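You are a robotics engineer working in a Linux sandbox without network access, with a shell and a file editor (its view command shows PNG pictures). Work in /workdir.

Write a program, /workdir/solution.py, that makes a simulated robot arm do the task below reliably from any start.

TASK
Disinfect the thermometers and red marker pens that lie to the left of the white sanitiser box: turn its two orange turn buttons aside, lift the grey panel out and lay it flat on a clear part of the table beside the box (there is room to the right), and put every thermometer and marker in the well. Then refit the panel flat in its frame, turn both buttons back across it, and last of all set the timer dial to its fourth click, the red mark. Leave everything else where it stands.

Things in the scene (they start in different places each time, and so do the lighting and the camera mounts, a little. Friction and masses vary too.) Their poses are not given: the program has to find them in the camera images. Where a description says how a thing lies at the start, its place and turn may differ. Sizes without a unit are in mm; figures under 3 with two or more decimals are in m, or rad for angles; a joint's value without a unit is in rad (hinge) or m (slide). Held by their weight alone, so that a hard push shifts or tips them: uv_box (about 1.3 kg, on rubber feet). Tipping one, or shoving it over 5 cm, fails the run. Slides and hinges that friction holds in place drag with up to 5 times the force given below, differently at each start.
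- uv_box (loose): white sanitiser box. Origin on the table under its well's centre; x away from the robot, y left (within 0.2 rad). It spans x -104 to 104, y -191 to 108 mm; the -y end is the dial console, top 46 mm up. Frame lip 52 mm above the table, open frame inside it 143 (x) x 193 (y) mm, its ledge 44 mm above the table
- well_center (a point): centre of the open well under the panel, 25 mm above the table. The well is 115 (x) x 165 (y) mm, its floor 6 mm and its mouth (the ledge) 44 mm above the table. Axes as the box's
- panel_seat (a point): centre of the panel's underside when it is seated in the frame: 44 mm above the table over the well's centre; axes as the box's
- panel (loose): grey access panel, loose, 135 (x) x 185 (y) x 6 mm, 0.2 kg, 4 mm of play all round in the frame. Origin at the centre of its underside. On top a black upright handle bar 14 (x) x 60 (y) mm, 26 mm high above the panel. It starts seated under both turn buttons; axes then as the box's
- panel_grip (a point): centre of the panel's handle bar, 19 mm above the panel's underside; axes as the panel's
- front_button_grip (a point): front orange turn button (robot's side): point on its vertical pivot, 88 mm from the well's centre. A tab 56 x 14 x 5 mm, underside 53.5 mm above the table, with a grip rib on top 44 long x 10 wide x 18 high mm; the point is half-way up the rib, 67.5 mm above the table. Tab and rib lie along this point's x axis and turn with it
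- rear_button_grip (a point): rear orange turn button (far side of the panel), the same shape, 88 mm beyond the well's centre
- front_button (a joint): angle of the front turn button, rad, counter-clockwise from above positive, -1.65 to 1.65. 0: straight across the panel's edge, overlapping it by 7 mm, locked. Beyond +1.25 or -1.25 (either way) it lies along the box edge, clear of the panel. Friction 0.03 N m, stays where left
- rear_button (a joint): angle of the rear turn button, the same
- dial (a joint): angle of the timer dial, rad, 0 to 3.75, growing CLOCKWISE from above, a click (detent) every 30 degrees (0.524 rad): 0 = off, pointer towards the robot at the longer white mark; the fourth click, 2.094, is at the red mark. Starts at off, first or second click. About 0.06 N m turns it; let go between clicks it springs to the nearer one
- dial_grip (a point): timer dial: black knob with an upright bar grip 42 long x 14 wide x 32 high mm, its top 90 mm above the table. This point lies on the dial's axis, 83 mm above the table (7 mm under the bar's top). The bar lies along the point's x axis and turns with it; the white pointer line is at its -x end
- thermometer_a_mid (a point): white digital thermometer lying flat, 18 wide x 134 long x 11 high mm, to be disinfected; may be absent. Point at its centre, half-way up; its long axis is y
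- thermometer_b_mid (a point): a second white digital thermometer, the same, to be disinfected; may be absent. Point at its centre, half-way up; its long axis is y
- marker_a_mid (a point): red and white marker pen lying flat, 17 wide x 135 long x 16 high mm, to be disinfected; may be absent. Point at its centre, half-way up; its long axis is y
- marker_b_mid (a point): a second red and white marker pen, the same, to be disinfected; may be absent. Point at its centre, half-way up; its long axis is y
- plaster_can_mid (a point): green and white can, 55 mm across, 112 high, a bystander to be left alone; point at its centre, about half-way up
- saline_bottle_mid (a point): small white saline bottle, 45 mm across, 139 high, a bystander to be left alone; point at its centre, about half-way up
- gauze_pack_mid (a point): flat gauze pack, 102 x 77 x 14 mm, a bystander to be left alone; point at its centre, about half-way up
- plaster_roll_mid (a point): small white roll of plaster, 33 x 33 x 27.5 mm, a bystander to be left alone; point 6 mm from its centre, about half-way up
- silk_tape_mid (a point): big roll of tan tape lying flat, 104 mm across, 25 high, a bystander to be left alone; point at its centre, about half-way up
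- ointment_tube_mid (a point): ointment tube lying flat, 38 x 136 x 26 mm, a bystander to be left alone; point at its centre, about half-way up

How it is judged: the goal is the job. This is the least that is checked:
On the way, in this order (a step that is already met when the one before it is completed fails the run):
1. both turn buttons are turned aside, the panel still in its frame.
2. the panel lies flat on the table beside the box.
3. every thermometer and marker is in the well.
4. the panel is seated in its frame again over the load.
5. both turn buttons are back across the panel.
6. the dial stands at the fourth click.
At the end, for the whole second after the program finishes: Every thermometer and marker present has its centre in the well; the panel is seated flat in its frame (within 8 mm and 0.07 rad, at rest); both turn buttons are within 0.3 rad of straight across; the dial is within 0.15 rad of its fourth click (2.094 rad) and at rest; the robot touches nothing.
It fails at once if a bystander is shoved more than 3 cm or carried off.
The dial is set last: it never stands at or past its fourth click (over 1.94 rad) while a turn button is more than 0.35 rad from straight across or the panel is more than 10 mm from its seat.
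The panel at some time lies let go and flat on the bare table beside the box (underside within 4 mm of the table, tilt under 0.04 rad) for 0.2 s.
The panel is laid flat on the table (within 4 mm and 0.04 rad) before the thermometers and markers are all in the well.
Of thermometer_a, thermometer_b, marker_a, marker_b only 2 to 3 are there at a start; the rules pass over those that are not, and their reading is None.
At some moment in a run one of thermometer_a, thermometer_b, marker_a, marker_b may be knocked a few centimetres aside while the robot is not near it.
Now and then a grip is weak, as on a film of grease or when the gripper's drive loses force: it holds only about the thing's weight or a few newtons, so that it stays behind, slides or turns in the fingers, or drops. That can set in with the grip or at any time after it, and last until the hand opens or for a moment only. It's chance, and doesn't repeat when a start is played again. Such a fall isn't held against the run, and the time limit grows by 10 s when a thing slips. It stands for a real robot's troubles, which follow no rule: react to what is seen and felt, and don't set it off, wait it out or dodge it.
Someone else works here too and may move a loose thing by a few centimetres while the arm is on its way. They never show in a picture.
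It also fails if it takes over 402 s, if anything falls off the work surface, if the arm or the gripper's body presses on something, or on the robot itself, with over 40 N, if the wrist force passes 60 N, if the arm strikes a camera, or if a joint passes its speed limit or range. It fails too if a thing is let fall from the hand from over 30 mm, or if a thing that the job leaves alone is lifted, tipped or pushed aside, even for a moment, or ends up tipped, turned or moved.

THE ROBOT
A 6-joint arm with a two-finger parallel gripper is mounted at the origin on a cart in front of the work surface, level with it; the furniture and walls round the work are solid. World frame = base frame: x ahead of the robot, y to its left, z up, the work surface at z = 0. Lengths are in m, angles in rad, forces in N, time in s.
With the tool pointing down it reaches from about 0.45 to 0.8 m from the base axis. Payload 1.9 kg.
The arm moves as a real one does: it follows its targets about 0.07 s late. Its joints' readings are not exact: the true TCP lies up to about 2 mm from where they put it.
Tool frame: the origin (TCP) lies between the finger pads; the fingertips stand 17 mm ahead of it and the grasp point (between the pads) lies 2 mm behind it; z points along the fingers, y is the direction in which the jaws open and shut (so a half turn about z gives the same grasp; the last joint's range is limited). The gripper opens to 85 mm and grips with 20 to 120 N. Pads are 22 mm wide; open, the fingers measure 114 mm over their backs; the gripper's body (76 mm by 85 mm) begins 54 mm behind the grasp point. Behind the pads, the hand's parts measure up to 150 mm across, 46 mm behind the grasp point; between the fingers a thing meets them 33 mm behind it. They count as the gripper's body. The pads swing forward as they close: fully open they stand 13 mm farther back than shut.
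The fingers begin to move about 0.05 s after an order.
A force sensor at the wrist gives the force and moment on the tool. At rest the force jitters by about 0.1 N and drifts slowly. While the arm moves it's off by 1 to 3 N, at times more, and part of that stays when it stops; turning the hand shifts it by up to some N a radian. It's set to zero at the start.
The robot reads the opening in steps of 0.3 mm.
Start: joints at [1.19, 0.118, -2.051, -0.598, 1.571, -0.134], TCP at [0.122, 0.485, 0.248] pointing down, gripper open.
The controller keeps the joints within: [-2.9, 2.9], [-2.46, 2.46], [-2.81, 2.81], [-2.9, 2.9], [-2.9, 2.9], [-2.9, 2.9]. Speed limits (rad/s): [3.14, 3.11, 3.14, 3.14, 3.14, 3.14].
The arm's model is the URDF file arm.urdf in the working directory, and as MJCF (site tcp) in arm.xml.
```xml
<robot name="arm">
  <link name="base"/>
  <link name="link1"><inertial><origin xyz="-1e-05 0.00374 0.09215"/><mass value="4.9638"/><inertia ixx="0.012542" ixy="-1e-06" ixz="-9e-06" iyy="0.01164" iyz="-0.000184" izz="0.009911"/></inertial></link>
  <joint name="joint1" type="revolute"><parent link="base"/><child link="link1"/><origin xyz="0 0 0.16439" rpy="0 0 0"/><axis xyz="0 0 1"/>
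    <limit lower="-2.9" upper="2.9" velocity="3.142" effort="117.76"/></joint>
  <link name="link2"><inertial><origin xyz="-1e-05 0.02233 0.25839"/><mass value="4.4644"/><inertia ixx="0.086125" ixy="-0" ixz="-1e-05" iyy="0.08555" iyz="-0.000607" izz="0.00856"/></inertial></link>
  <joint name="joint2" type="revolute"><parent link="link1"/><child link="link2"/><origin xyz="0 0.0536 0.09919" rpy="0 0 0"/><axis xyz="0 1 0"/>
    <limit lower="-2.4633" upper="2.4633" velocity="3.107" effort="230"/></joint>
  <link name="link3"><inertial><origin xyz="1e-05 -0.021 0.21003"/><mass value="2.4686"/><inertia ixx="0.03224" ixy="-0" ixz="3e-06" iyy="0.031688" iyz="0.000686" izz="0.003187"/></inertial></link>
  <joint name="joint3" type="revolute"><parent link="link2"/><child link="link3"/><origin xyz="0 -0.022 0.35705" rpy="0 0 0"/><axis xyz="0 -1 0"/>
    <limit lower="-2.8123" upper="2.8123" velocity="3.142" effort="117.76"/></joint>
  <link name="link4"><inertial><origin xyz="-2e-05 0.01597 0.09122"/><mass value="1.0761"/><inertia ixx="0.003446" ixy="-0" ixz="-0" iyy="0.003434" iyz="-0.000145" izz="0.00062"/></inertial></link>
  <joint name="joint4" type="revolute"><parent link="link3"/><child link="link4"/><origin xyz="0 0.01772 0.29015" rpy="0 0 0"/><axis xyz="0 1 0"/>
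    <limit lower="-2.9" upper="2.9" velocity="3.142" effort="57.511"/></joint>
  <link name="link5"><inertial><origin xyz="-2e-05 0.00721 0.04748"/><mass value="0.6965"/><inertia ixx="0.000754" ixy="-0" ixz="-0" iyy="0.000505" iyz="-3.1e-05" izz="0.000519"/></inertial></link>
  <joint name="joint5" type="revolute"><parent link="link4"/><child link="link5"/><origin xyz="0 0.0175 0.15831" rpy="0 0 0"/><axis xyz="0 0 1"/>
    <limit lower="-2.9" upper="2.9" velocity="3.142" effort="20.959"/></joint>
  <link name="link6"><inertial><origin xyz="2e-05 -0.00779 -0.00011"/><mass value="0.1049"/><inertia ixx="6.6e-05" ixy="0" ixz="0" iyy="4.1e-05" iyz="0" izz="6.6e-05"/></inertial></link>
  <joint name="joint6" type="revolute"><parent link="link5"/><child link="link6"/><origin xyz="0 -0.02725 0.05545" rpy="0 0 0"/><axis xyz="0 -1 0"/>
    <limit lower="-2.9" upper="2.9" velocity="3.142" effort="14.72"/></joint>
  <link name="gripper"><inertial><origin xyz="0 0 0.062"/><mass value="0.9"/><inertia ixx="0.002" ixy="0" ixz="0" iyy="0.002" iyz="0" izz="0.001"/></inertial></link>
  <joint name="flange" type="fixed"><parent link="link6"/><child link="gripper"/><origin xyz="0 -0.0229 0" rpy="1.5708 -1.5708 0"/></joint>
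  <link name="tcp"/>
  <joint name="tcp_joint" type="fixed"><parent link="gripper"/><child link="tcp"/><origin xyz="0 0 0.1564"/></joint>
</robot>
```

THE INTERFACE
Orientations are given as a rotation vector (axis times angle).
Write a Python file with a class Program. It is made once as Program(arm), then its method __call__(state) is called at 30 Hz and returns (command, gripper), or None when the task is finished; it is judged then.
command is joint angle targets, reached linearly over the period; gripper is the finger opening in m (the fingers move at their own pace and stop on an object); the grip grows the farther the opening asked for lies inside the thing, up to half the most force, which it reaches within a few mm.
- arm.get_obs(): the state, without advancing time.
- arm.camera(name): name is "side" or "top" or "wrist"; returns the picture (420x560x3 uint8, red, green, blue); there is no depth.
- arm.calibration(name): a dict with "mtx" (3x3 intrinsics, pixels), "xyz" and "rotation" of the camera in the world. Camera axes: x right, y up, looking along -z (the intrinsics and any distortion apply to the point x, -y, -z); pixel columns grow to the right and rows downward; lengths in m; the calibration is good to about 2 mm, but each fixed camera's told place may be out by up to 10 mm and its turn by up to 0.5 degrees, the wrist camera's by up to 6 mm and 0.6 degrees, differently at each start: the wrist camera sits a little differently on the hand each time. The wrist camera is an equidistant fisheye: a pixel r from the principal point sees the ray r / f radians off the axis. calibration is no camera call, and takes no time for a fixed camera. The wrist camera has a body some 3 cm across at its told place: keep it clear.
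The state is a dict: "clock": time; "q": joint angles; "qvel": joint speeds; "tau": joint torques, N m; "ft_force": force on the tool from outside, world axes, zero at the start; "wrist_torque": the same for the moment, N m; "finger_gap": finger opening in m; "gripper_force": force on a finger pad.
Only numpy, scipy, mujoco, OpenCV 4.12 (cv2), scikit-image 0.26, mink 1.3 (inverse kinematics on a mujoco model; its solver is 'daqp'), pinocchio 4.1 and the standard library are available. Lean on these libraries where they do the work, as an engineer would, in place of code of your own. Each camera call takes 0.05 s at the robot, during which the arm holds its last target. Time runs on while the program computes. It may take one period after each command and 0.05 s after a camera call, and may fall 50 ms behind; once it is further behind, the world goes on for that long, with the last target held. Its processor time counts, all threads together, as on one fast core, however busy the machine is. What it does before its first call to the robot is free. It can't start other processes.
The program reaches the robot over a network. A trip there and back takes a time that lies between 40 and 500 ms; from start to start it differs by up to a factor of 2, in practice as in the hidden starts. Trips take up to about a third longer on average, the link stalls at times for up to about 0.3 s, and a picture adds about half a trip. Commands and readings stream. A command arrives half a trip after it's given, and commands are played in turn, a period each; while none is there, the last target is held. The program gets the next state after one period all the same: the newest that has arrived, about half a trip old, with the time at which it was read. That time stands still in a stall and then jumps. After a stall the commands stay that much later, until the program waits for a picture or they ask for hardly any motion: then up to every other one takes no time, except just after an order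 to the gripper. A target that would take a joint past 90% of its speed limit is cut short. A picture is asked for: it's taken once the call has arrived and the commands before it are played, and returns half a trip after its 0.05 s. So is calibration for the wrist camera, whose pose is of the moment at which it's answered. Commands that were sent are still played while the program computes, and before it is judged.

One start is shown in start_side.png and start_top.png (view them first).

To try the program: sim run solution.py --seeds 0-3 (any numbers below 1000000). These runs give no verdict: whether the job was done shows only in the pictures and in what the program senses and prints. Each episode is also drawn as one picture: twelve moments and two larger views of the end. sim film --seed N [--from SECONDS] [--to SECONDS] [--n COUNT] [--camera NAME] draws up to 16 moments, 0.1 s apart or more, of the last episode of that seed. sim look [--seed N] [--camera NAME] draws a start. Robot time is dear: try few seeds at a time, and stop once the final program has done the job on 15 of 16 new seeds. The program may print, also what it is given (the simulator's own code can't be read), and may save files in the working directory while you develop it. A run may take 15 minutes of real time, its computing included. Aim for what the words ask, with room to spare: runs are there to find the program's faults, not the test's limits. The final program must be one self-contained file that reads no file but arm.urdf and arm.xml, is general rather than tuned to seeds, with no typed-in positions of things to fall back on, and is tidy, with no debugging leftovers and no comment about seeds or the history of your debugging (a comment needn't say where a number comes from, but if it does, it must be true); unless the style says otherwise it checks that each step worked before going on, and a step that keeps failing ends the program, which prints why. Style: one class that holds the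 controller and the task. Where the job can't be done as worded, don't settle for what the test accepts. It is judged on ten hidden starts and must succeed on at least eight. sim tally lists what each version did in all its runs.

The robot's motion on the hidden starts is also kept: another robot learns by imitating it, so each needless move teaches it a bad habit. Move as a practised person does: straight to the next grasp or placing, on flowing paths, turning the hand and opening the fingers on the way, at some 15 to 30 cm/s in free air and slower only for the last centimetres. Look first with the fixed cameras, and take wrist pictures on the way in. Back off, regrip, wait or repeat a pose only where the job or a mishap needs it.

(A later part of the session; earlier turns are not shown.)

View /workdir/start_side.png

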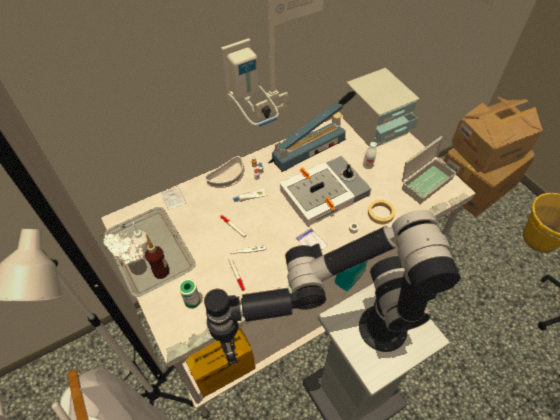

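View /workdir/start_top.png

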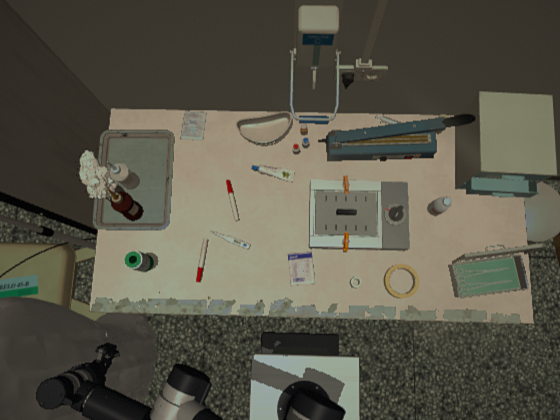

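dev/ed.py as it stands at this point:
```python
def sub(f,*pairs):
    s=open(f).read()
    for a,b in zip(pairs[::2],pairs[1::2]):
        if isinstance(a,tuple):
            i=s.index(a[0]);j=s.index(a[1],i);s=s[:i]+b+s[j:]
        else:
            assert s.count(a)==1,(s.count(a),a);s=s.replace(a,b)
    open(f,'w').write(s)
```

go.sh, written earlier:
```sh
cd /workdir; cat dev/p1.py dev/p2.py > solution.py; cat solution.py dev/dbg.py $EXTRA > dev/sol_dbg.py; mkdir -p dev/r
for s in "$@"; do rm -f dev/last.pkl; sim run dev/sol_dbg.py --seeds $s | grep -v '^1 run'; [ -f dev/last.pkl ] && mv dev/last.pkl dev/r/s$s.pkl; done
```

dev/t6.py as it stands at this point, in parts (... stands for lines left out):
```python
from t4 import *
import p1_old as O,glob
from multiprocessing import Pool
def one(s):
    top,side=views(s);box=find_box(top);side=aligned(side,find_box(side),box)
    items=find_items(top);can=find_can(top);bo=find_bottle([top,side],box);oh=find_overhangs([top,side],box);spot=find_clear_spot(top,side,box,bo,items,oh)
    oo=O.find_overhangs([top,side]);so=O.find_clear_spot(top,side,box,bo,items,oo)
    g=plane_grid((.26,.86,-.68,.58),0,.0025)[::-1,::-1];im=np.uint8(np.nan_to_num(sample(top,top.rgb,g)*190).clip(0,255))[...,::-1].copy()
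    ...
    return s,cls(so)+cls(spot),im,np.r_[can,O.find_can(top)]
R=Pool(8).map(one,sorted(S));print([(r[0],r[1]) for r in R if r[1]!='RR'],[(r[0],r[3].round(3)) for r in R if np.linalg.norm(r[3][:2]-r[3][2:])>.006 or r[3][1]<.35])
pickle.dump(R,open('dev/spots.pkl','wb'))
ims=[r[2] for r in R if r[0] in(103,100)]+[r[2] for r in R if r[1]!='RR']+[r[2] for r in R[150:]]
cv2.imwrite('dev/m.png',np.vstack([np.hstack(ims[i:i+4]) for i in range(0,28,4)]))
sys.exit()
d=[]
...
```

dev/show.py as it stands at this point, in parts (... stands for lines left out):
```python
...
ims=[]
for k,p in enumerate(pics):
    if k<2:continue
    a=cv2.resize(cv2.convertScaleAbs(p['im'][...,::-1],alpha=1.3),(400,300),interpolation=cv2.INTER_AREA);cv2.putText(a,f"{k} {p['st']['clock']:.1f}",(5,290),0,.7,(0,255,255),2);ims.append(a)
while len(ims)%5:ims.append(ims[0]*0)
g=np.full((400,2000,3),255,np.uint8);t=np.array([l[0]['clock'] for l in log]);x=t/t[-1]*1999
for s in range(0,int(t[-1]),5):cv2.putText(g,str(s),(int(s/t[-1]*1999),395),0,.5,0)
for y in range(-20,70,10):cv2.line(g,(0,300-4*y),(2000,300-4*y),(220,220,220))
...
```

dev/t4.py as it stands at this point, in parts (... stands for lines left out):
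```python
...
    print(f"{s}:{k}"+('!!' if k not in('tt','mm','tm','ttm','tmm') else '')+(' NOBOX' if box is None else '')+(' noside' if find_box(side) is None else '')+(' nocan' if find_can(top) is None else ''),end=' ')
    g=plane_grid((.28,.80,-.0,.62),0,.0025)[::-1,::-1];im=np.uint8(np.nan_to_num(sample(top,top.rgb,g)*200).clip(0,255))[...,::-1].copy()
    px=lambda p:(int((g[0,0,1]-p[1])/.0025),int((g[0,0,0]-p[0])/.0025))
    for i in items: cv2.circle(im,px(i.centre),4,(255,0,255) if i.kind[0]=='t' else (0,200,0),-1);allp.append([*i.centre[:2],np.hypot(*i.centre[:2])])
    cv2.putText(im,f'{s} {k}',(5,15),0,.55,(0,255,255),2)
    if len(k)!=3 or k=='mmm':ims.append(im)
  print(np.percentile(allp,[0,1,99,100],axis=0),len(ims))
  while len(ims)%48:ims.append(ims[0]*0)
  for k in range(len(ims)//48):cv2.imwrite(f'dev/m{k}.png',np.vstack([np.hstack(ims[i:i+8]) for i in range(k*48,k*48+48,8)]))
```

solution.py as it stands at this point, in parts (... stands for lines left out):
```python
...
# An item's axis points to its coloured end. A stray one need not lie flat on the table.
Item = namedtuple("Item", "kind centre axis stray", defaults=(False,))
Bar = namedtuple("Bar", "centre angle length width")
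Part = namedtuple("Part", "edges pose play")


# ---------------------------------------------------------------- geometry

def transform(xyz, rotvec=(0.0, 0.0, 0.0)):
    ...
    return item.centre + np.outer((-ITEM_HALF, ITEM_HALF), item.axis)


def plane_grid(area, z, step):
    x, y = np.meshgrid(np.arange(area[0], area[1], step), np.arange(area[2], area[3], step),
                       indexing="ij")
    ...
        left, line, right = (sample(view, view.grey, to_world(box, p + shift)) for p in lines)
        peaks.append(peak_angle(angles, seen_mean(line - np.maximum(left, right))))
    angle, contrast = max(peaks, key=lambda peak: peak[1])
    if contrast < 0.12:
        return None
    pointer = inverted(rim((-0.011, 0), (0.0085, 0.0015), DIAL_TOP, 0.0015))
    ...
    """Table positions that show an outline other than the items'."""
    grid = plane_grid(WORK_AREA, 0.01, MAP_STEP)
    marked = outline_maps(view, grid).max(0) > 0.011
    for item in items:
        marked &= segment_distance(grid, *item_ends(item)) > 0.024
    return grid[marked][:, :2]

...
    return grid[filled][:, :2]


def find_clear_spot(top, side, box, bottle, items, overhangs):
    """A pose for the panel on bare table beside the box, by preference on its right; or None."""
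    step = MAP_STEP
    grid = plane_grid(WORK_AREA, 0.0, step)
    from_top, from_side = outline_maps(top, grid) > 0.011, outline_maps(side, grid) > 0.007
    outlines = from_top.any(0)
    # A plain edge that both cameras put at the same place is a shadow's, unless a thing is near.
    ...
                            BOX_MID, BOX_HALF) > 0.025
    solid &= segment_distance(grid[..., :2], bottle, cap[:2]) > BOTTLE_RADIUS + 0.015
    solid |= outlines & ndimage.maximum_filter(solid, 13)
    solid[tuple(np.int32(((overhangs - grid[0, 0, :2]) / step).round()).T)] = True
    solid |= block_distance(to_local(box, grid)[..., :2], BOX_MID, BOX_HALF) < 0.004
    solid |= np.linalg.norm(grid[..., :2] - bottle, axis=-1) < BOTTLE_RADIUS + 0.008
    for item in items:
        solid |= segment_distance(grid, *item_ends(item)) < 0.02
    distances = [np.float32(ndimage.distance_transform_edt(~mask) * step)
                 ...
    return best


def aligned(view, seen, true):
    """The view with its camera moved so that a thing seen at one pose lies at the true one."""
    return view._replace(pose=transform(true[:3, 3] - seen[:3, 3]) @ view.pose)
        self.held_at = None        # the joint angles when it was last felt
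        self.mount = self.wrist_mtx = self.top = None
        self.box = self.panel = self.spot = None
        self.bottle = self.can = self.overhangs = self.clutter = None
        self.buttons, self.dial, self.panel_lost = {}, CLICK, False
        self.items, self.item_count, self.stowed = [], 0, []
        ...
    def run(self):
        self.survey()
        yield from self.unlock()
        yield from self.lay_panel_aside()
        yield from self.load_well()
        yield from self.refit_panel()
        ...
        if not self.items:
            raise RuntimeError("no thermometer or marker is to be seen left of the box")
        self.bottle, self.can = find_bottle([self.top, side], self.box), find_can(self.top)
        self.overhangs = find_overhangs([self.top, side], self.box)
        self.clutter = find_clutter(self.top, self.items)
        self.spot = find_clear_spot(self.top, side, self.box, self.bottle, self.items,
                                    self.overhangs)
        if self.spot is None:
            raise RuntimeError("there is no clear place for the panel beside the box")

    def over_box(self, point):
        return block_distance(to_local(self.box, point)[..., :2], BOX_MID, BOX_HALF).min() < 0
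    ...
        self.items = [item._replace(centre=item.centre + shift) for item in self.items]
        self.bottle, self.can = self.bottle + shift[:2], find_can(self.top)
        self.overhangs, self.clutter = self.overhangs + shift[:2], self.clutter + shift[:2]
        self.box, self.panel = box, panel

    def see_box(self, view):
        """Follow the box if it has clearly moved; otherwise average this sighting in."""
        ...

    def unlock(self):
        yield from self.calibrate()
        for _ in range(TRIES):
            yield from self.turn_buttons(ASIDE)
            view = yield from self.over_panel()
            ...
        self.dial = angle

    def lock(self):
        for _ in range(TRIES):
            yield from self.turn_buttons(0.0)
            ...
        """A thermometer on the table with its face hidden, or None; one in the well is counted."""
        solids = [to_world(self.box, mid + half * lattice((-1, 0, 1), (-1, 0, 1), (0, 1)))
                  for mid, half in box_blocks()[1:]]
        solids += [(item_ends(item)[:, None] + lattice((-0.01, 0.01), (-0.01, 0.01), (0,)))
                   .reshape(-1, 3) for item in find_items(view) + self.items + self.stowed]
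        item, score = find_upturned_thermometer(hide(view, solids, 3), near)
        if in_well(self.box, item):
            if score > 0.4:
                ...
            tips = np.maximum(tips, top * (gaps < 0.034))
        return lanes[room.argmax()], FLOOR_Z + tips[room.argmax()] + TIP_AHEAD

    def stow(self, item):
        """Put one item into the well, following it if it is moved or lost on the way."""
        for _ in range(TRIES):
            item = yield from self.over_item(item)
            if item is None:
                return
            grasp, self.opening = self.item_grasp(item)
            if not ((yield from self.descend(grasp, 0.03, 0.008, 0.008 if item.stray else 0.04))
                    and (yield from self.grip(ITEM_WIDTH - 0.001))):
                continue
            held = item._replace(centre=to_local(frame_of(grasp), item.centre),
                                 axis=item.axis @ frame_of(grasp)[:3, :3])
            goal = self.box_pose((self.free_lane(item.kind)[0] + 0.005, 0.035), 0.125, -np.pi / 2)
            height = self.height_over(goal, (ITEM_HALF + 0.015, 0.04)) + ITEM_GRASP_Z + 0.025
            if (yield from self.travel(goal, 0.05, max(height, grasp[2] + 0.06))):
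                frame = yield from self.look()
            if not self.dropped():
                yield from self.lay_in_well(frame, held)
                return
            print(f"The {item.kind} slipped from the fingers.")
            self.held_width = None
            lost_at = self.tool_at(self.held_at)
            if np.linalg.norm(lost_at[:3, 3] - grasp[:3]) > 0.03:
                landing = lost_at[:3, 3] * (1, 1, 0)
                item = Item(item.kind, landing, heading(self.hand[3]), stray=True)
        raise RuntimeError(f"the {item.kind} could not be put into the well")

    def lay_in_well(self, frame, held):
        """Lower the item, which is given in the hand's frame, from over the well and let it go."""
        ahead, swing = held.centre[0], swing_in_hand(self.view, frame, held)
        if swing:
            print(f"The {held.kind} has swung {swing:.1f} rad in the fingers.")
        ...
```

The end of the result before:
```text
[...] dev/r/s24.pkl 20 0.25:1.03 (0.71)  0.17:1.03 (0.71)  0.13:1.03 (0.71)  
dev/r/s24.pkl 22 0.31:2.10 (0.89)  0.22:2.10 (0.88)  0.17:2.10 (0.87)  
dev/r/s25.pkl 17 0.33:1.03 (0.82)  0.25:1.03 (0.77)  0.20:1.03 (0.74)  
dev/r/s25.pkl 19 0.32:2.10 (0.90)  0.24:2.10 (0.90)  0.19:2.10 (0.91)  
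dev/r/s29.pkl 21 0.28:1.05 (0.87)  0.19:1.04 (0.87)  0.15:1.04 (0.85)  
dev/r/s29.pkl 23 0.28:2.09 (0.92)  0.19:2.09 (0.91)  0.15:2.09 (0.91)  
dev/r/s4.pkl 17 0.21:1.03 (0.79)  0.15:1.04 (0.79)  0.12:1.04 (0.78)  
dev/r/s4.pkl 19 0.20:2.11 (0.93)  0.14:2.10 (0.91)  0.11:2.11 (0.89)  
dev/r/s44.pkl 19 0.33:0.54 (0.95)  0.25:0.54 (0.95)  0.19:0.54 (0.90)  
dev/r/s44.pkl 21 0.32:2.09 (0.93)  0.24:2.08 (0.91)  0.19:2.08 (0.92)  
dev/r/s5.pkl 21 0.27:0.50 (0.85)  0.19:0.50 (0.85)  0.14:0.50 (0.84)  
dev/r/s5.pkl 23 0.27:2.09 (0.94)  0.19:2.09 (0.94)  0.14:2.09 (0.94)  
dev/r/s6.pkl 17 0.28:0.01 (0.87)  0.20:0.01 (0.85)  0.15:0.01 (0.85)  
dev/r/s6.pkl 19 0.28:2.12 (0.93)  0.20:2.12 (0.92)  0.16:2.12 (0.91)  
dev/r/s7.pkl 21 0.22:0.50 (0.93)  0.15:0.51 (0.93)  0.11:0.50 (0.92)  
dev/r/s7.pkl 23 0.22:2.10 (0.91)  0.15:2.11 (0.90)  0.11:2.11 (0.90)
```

```bash
cd /workdir && sed -i 's/    if contrast < 0.12:/    if contrast < 0.06:/' dev/p1.py; cat dev/p1.py dev/p2.py > solution.py; sim run solution.py --seeds 200-203
```

```text
seed 200: ran (68.18 s, 0.92 s of it while the program computed)
  peaks (forces smoothed over 0.04 s; joint_speed as a share of its limit): {'wrist_N': 7.74, 'joint_speed': 0.54}
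  printed:
    Done: 3 items in the well, panel locked, dial at 2.09 rad.
seed 201: ran (64.27 s, 0.83 s of it while the program computed)
  peaks (forces smoothed over 0.04 s; joint_speed as a share of its limit): {'wrist_N': 10.0, 'joint_speed': 0.53}; upsets: ['marker_a knocked at 11.1 s']
  printed:
    Done: 2 items in the well, panel locked, dial at 2.08 rad.
seed 202: ran (63.87 s, 0.93 s of it while the program computed)
  peaks (forces smoothed over 0.04 s; joint_speed as a share of its limit): {'wrist_N': 12.75, 'joint_speed': 0.56}; upsets: ['thermometer_a knocked at 34.8 s']
  printed:
    Done: 2 items in the well, panel locked, dial at 2.10 rad.
seed 203: ran (2.78 s, 0.35 s of it while the program computed)
  peaks (forces smoothed over 0.04 s; joint_speed as a share of its limit): {'wrist_N': 0.02, 'joint_speed': 0.0}
  printed:
    Stopped: there is no clear place for the panel beside the box.
seed 200 drawn, picture: /workdir/pics/film_43_200.png
seed 201 drawn, picture: /workdir/pics/film_43_201.png
seed 202 drawn, picture: /workdir/pics/film_43_202.png
4 run
```

```bash
cd /workdir && bash dev/go.sh 203 >/dev/null; cat dev/probe0.py; f=$(sim look --seed 203 --camera top | sed 's/picture: //'); python3 -c "
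import cv2;cv2.imwrite('dev/m.png',cv2.resize(cv2.imread('$f')[80:360],None,fx=3,fy=3,interpolation=2))"
```

View /workdir/dev/m.png

```text
import numpy as np, pickle, time, mujoco, glob
from scipy.spatial.transform import Rotation as R
class Program:
    def __init__(s, arm): s.arm=arm
    def __call__(s, st):
        a=s.arm; d={'st':st}

        for c in ('top','side','wrist'):
            d[c]=(a.camera(c),a.calibration(c))
        m=mujoco.MjModel.from_xml_path('arm.xml'); D=mujoco.MjData(m); D.qpos[:]=st['q']; mujoco.mj_kinematics(m,D)
        p=D.site_xpos[0]; Rm=D.site_xmat[0].reshape(3,3); c=d['wrist'][1]

        pickle.dump(d,open('dev/d0/%d.pkl'%time.time_ns(),'wb'))
```

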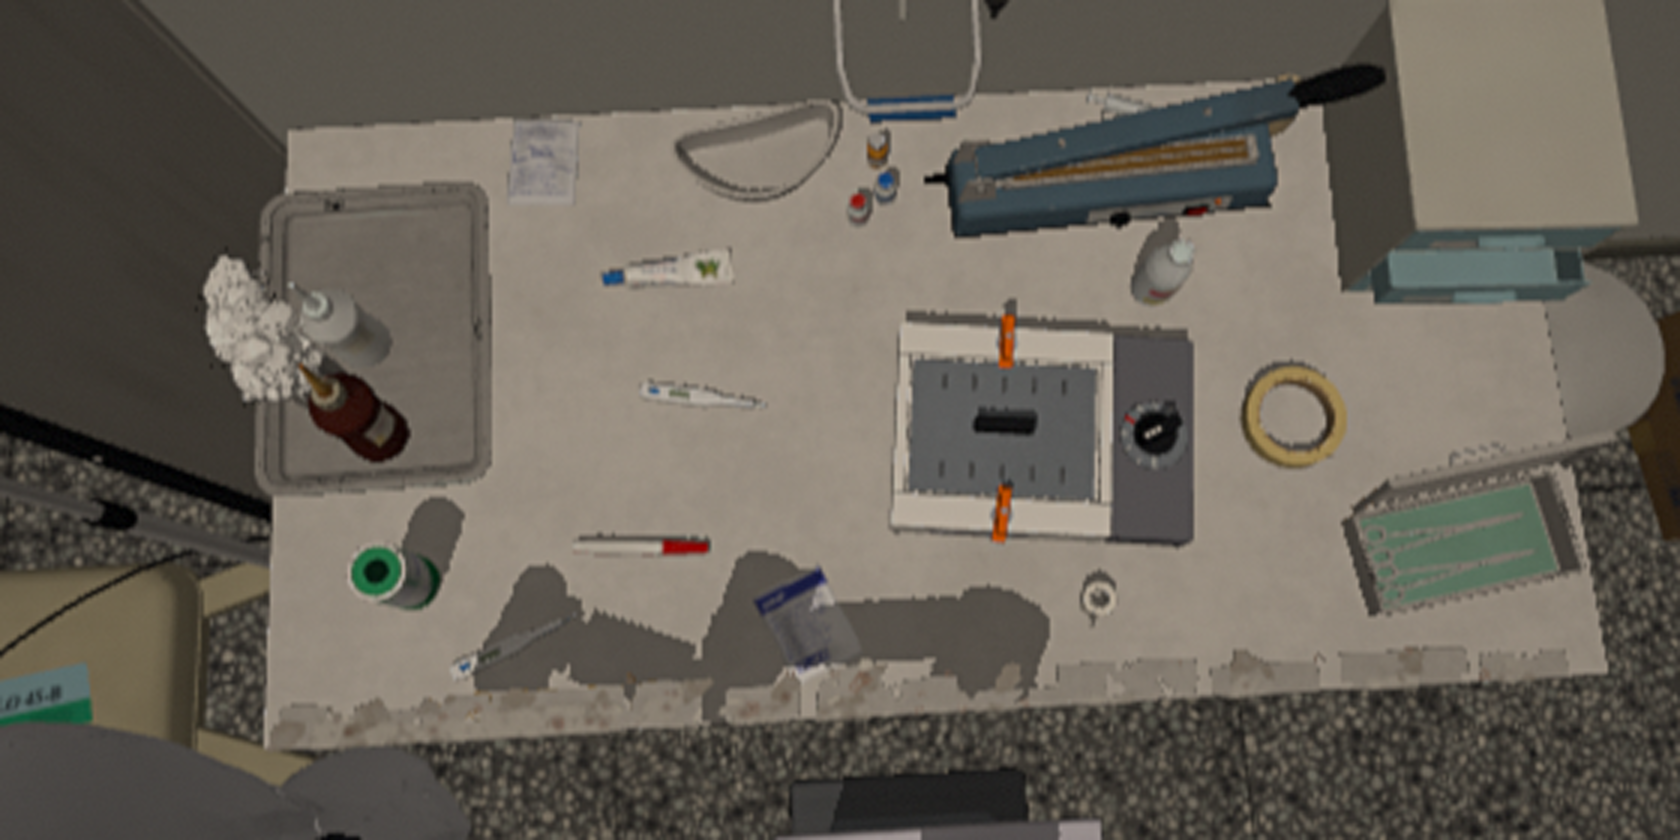

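```bash
cd /workdir && cp solution.py dev/v17.py && cat > dev/e.py <<'E'
from ed import sub
sub('dev/p1.py','Part = namedtuple("Part", "edges pose play")\n','''Part = namedtuple("Part", "edges pose play")
# Points of the table, whether something stands on or over each, and whether it shows any edge.
Table = namedtuple("Table", "grid solid outlines")
''',
'def plane_grid','''def item_solid(item):
    """Corners of a flat patch that covers the item."""
    return (item_ends(item)[:, None] + 0.012 * heading(np.arange(8) * np.pi / 4)).reshape(-1, 3)


def plane_grid''',
('def find_clear_spot','    from_top, from_side'),'''def map_table(top, side, box, bottle, overhangs):
    """The map of the table that the two fixed cameras give."""
    grid = plane_grid(WORK_AREA, 0.0, MAP_STEP)
''','grid[0, 0, :2]) / step)','grid[0, 0, :2]) / MAP_STEP)',
('''    for item in items:
        solid |=''','def aligned'),'''    return Table(grid, solid, outlines)


def best_place(table, items, half, frame, turns, cost):
    """The best pose, and its score, for a rectangle on bare table round a frame; or None.

    `cost` rates positions in the world. Room counts for a pose; way and turn count against it.
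    """
    solid = table.solid.copy()
    for item in items:
        solid |= segment_distance(table.grid, *item_ends(item)) < 0.02
    distances = [np.float32(ndimage.distance_transform_edt(~mask) * MAP_STEP)
                 for mask in (solid, solid | table.outlines)]
    size = np.ones(2 * np.int32((half / MAP_STEP).round()) + 1, np.uint8)
    square = plane_grid((-0.6, 0.6, -0.6, 0.6), 0.0, MAP_STEP)
    best, best_score = None, -np.inf
    for turn in turns:
        centres = to_world(frame @ flat_pose(0, 0, 0, turn), square)
        cells = np.float32((centres - table.grid[0, 0]) / MAP_STEP)[..., 1::-1].copy()
        room, unshaded = (cv2.erode(cv2.remap(distance, cells, None, cv2.INTER_LINEAR), size,
                                    borderValue=0) for distance in distances)
        reach = np.hypot(centres[..., 0], centres[..., 1])
        fits = (reach > 0.42) & (reach < 0.79) & (room > 0.004)
        score = (np.minimum(room[fits], 0.024) + 4 * np.minimum(room[fits] - 0.01, 0)
                 + 0.3 * np.minimum(unshaded[fits], 0.015) - cost(centres[fits])
                 - 0.05 * np.linalg.norm(square[fits], axis=1) - 0.008 * abs(turn))
        if score.max(initial=-np.inf) > best_score:
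            best = flat_pose(*centres[fits][score.argmax(), :2], 0, yaw_of(frame) + turn)
            best_score = score.max()
    return best, best_score


def find_panel_spot(table, box, items):
    """A pose for the panel, by preference right of the box; or None.

    If the table is too crowded for that, one of the items may lie in the way.
    """
    def among(others):
        return best_place(table, others, PANEL_HALF, box, np.arange(-7, 13) * np.pi / 20,
                          lambda points: 0.037 * (to_local(box, points)[:, 1] > -0.2))

    spot, _ = among(items)
    if spot is None:
        spot, _ = max(map(among, itertools.combinations(items, len(items) - 1)),
                      key=lambda found: found[1])
    return spot


def find_item_spot(table, box, can, panel_spot, item, others):
    """The item as it could lie off the panel's spot, with room round it for the hand; or None."""
    def cost(points):
        fine = (to_local(box, points)[:, 1] > LIP_HALF[1] + 0.06) & (np.hypot(*points.T[:2]) < 0.72)
        if can is not None:
            fine &= np.linalg.norm(points[:, :2] - can, axis=1) > CAN_RADIUS + 0.08
        return np.where(fine, 0, np.inf)

    kept_free = block_distance(to_local(panel_spot, table.grid)[..., :2], 0, PANEL_HALF) < 0.005
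    frame = flat_pose(*item.centre[:2], 0, np.arctan2(item.axis[1], item.axis[0]))
    spot, _ = best_place(table._replace(solid=table.solid | kept_free), others,
                         np.array([ITEM_HALF + 0.008, 0.024]), frame, np.arange(-5, 6) * 0.3, cost)
    if spot is None:
        return None
    return Item(item.kind, to_world(spot, (0, 0, ITEM_HEIGHT[item.kind] / 2)), spot[:3, 0])


''')
sub('dev/p2.py','self.overhangs = self.clutter = None','self.overhangs = self.clutter = self.table = None',
'        yield from self.lay_panel_aside()','        yield from self.clear_spot()\n        yield from self.lay_panel_aside()',
('        self.overhangs = find_overhangs','        if self.spot is None'),'''        self.clutter = find_clutter(self.top, self.items)
        views = [hide(view, map(item_solid, self.items), 1) for view in (self.top, side)]
        self.overhangs = find_overhangs(views, self.box)
        self.table = map_table(*views, self.box, self.bottle, self.overhangs)
        self.spot = find_panel_spot(self.table, self.box, self.items)
''','        self.box, self.panel = box, panel\n','        self.table = self.table._replace(grid=self.table.grid + shift)\n        self.box, self.panel = box, panel\n',
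('        solids += [(item_ends','        item, score = find_up'),'''        solids += map(item_solid, find_items(view) + self.items + self.stowed)
''',
('    def stow(self','        for _ in range(TRIES)'),'''    def fetch(self, item, goal):
        """Bring an item to a hand pose and look, following it if it is moved or lost on the way.

        Returns the hand's frame and the item in that frame, or None if the item is not found.
        """
''','''            if item is None:
                return
''','''            if item is None:
                return None
''','''            goal = self.box_pose((self.free_lane(item.kind)[0] + 0.005, 0.035), 0.125, -np.pi / 2)
''','','''                yield from self.lay_in_well(frame, held)
                return
''','''                return frame, held
''',('''        raise RuntimeError(f"the {item.kind} could not be put''','        ahead, swing ='),'''        raise RuntimeError(f"the {item.kind} could not be picked up and carried")

    def clear_spot(self):
        """If the panel is to lie among the items, move aside any that is in its way."""
        if to_local(self.box, self.spot[:3, 3])[1] < 0:
            return
        for _ in range(TRIES):
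            seen = self.items_in(self.top_view())
            if len(seen) >= len(self.items):
                self.items = seen
            gaps = [block_distance(to_local(self.spot, np.linspace(*item_ends(item)))[:, :2],
                                   0, PANEL_HALF).min() for item in self.items]
            if min(gaps, default=np.inf) > 0.013:
                return
            yield from self.move_aside(self.items.pop(np.argmin(gaps)))
            yield from self.over_panel()
        raise RuntimeError("the place for the panel could not be cleared")

    def move_aside(self, item):
        moved = find_item_spot(self.table, self.box, self.can, self.spot, item, self.items)
        if moved is None:
            raise RuntimeError(f"there is no room to move the {item.kind} out of the panel's way")
        yaw = self.item_grasp(moved)[0][3]
        fetched = yield from self.fetch(item, hand_pose(moved.centre, ITEM_GRASP_Z + 0.022, yaw))
        if fetched is not None:
            place = to_world(flat_pose(*moved.centre, yaw), -fetched[1].centre)
            self.opening = self.held_width + FIRM_BITE - LIGHT_BITE
            yield from self.descend(hand_pose(place, place[2] + 0.001, yaw), 0.005)
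            yield from self.release(self.held_width + 0.008)
            self.items.append(moved)

    def stow(self, item):
        """Put one item into the well."""
        over = self.box_pose((self.free_lane(item.kind)[0] + 0.005, 0.035), 0.125, -np.pi / 2)
        fetched = yield from self.fetch(item, over)
        if fetched is None:
            return
        frame, held = fetched
''')
sub('dev/t6.py',('oh=find_overhangs([top,side],box)','    g=plane'),'''V=[hide(v,map(item_solid,items),1) for v in(top,side)];oh=find_overhangs(V,box);T=map_table(*V,box,bo,oh);spot=find_panel_spot(T,box,items)
    so=O.find_clear_spot(top,side,box,bo,items,O.find_overhangs([top,side],box))
''','p1_old as O','v17 as O',"    cv2.putText",'''    for i in items:
        if block_distance(to_local(spot, np.linspace(*item_ends(i)))[:, :2],0, PANEL_HALF).min()<.013:
            m=find_item_spot(T,box,can,spot,i,[o for o in items if o is not i]);print(s,m)
            if m:cv2.line(im,*map(px,item_ends(m)),(255,0,0),3)
    cv2.putText''',"[r[2] for r in R if r[0] in(103,100)]+","","range(0,28,4)","range(0,12,4)")
E
PYTHONPATH=dev python3 dev/e.py; python3 dev/t6.py; cp dev/m.png dev/m0.png;  bash dev/go.sh 203; python3 dev/show.py 203 q; awk 'length>100{print FNR": "$0}' solution.py
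```

View /workdir/dev/m0.png

View /workdir/dev/m.png

```text
115 Item(kind='thermometer', centre=array([0.6003, 0.3335, 0.0055]), axis=array([ 0.7431, -0.6691,  0.    ]), stray=False)
168 Item(kind='marker', centre=array([0.3655, 0.3166, 0.008 ]), axis=array([-0.1322,  0.9912,  0.    ]), stray=False)
[(44, 'LL'), (78, 'LL'), (92, 'LL'), (101, 'LL'), (111, 'LL'), (115, 'NL'), (130, 'LL'), (146, 'LL'), (168, 'NL')] []
seed 203: ran (81.23 s, 1.39 s of it while the program computed)
  peaks (forces smoothed over 0.04 s; joint_speed as a share of its limit): {'wrist_N': 10.67, 'joint_speed': 0.55}; upsets: ['marker_a knocked at 15.1 s', 'thermometer_a was moved 23 mm at 40.3 s']
  printed:
    Done: 3 items in the well, panel locked, dial at 2.10 rad.
seed 203 drawn, picture: /workdir/pics/film_45_203.png
```

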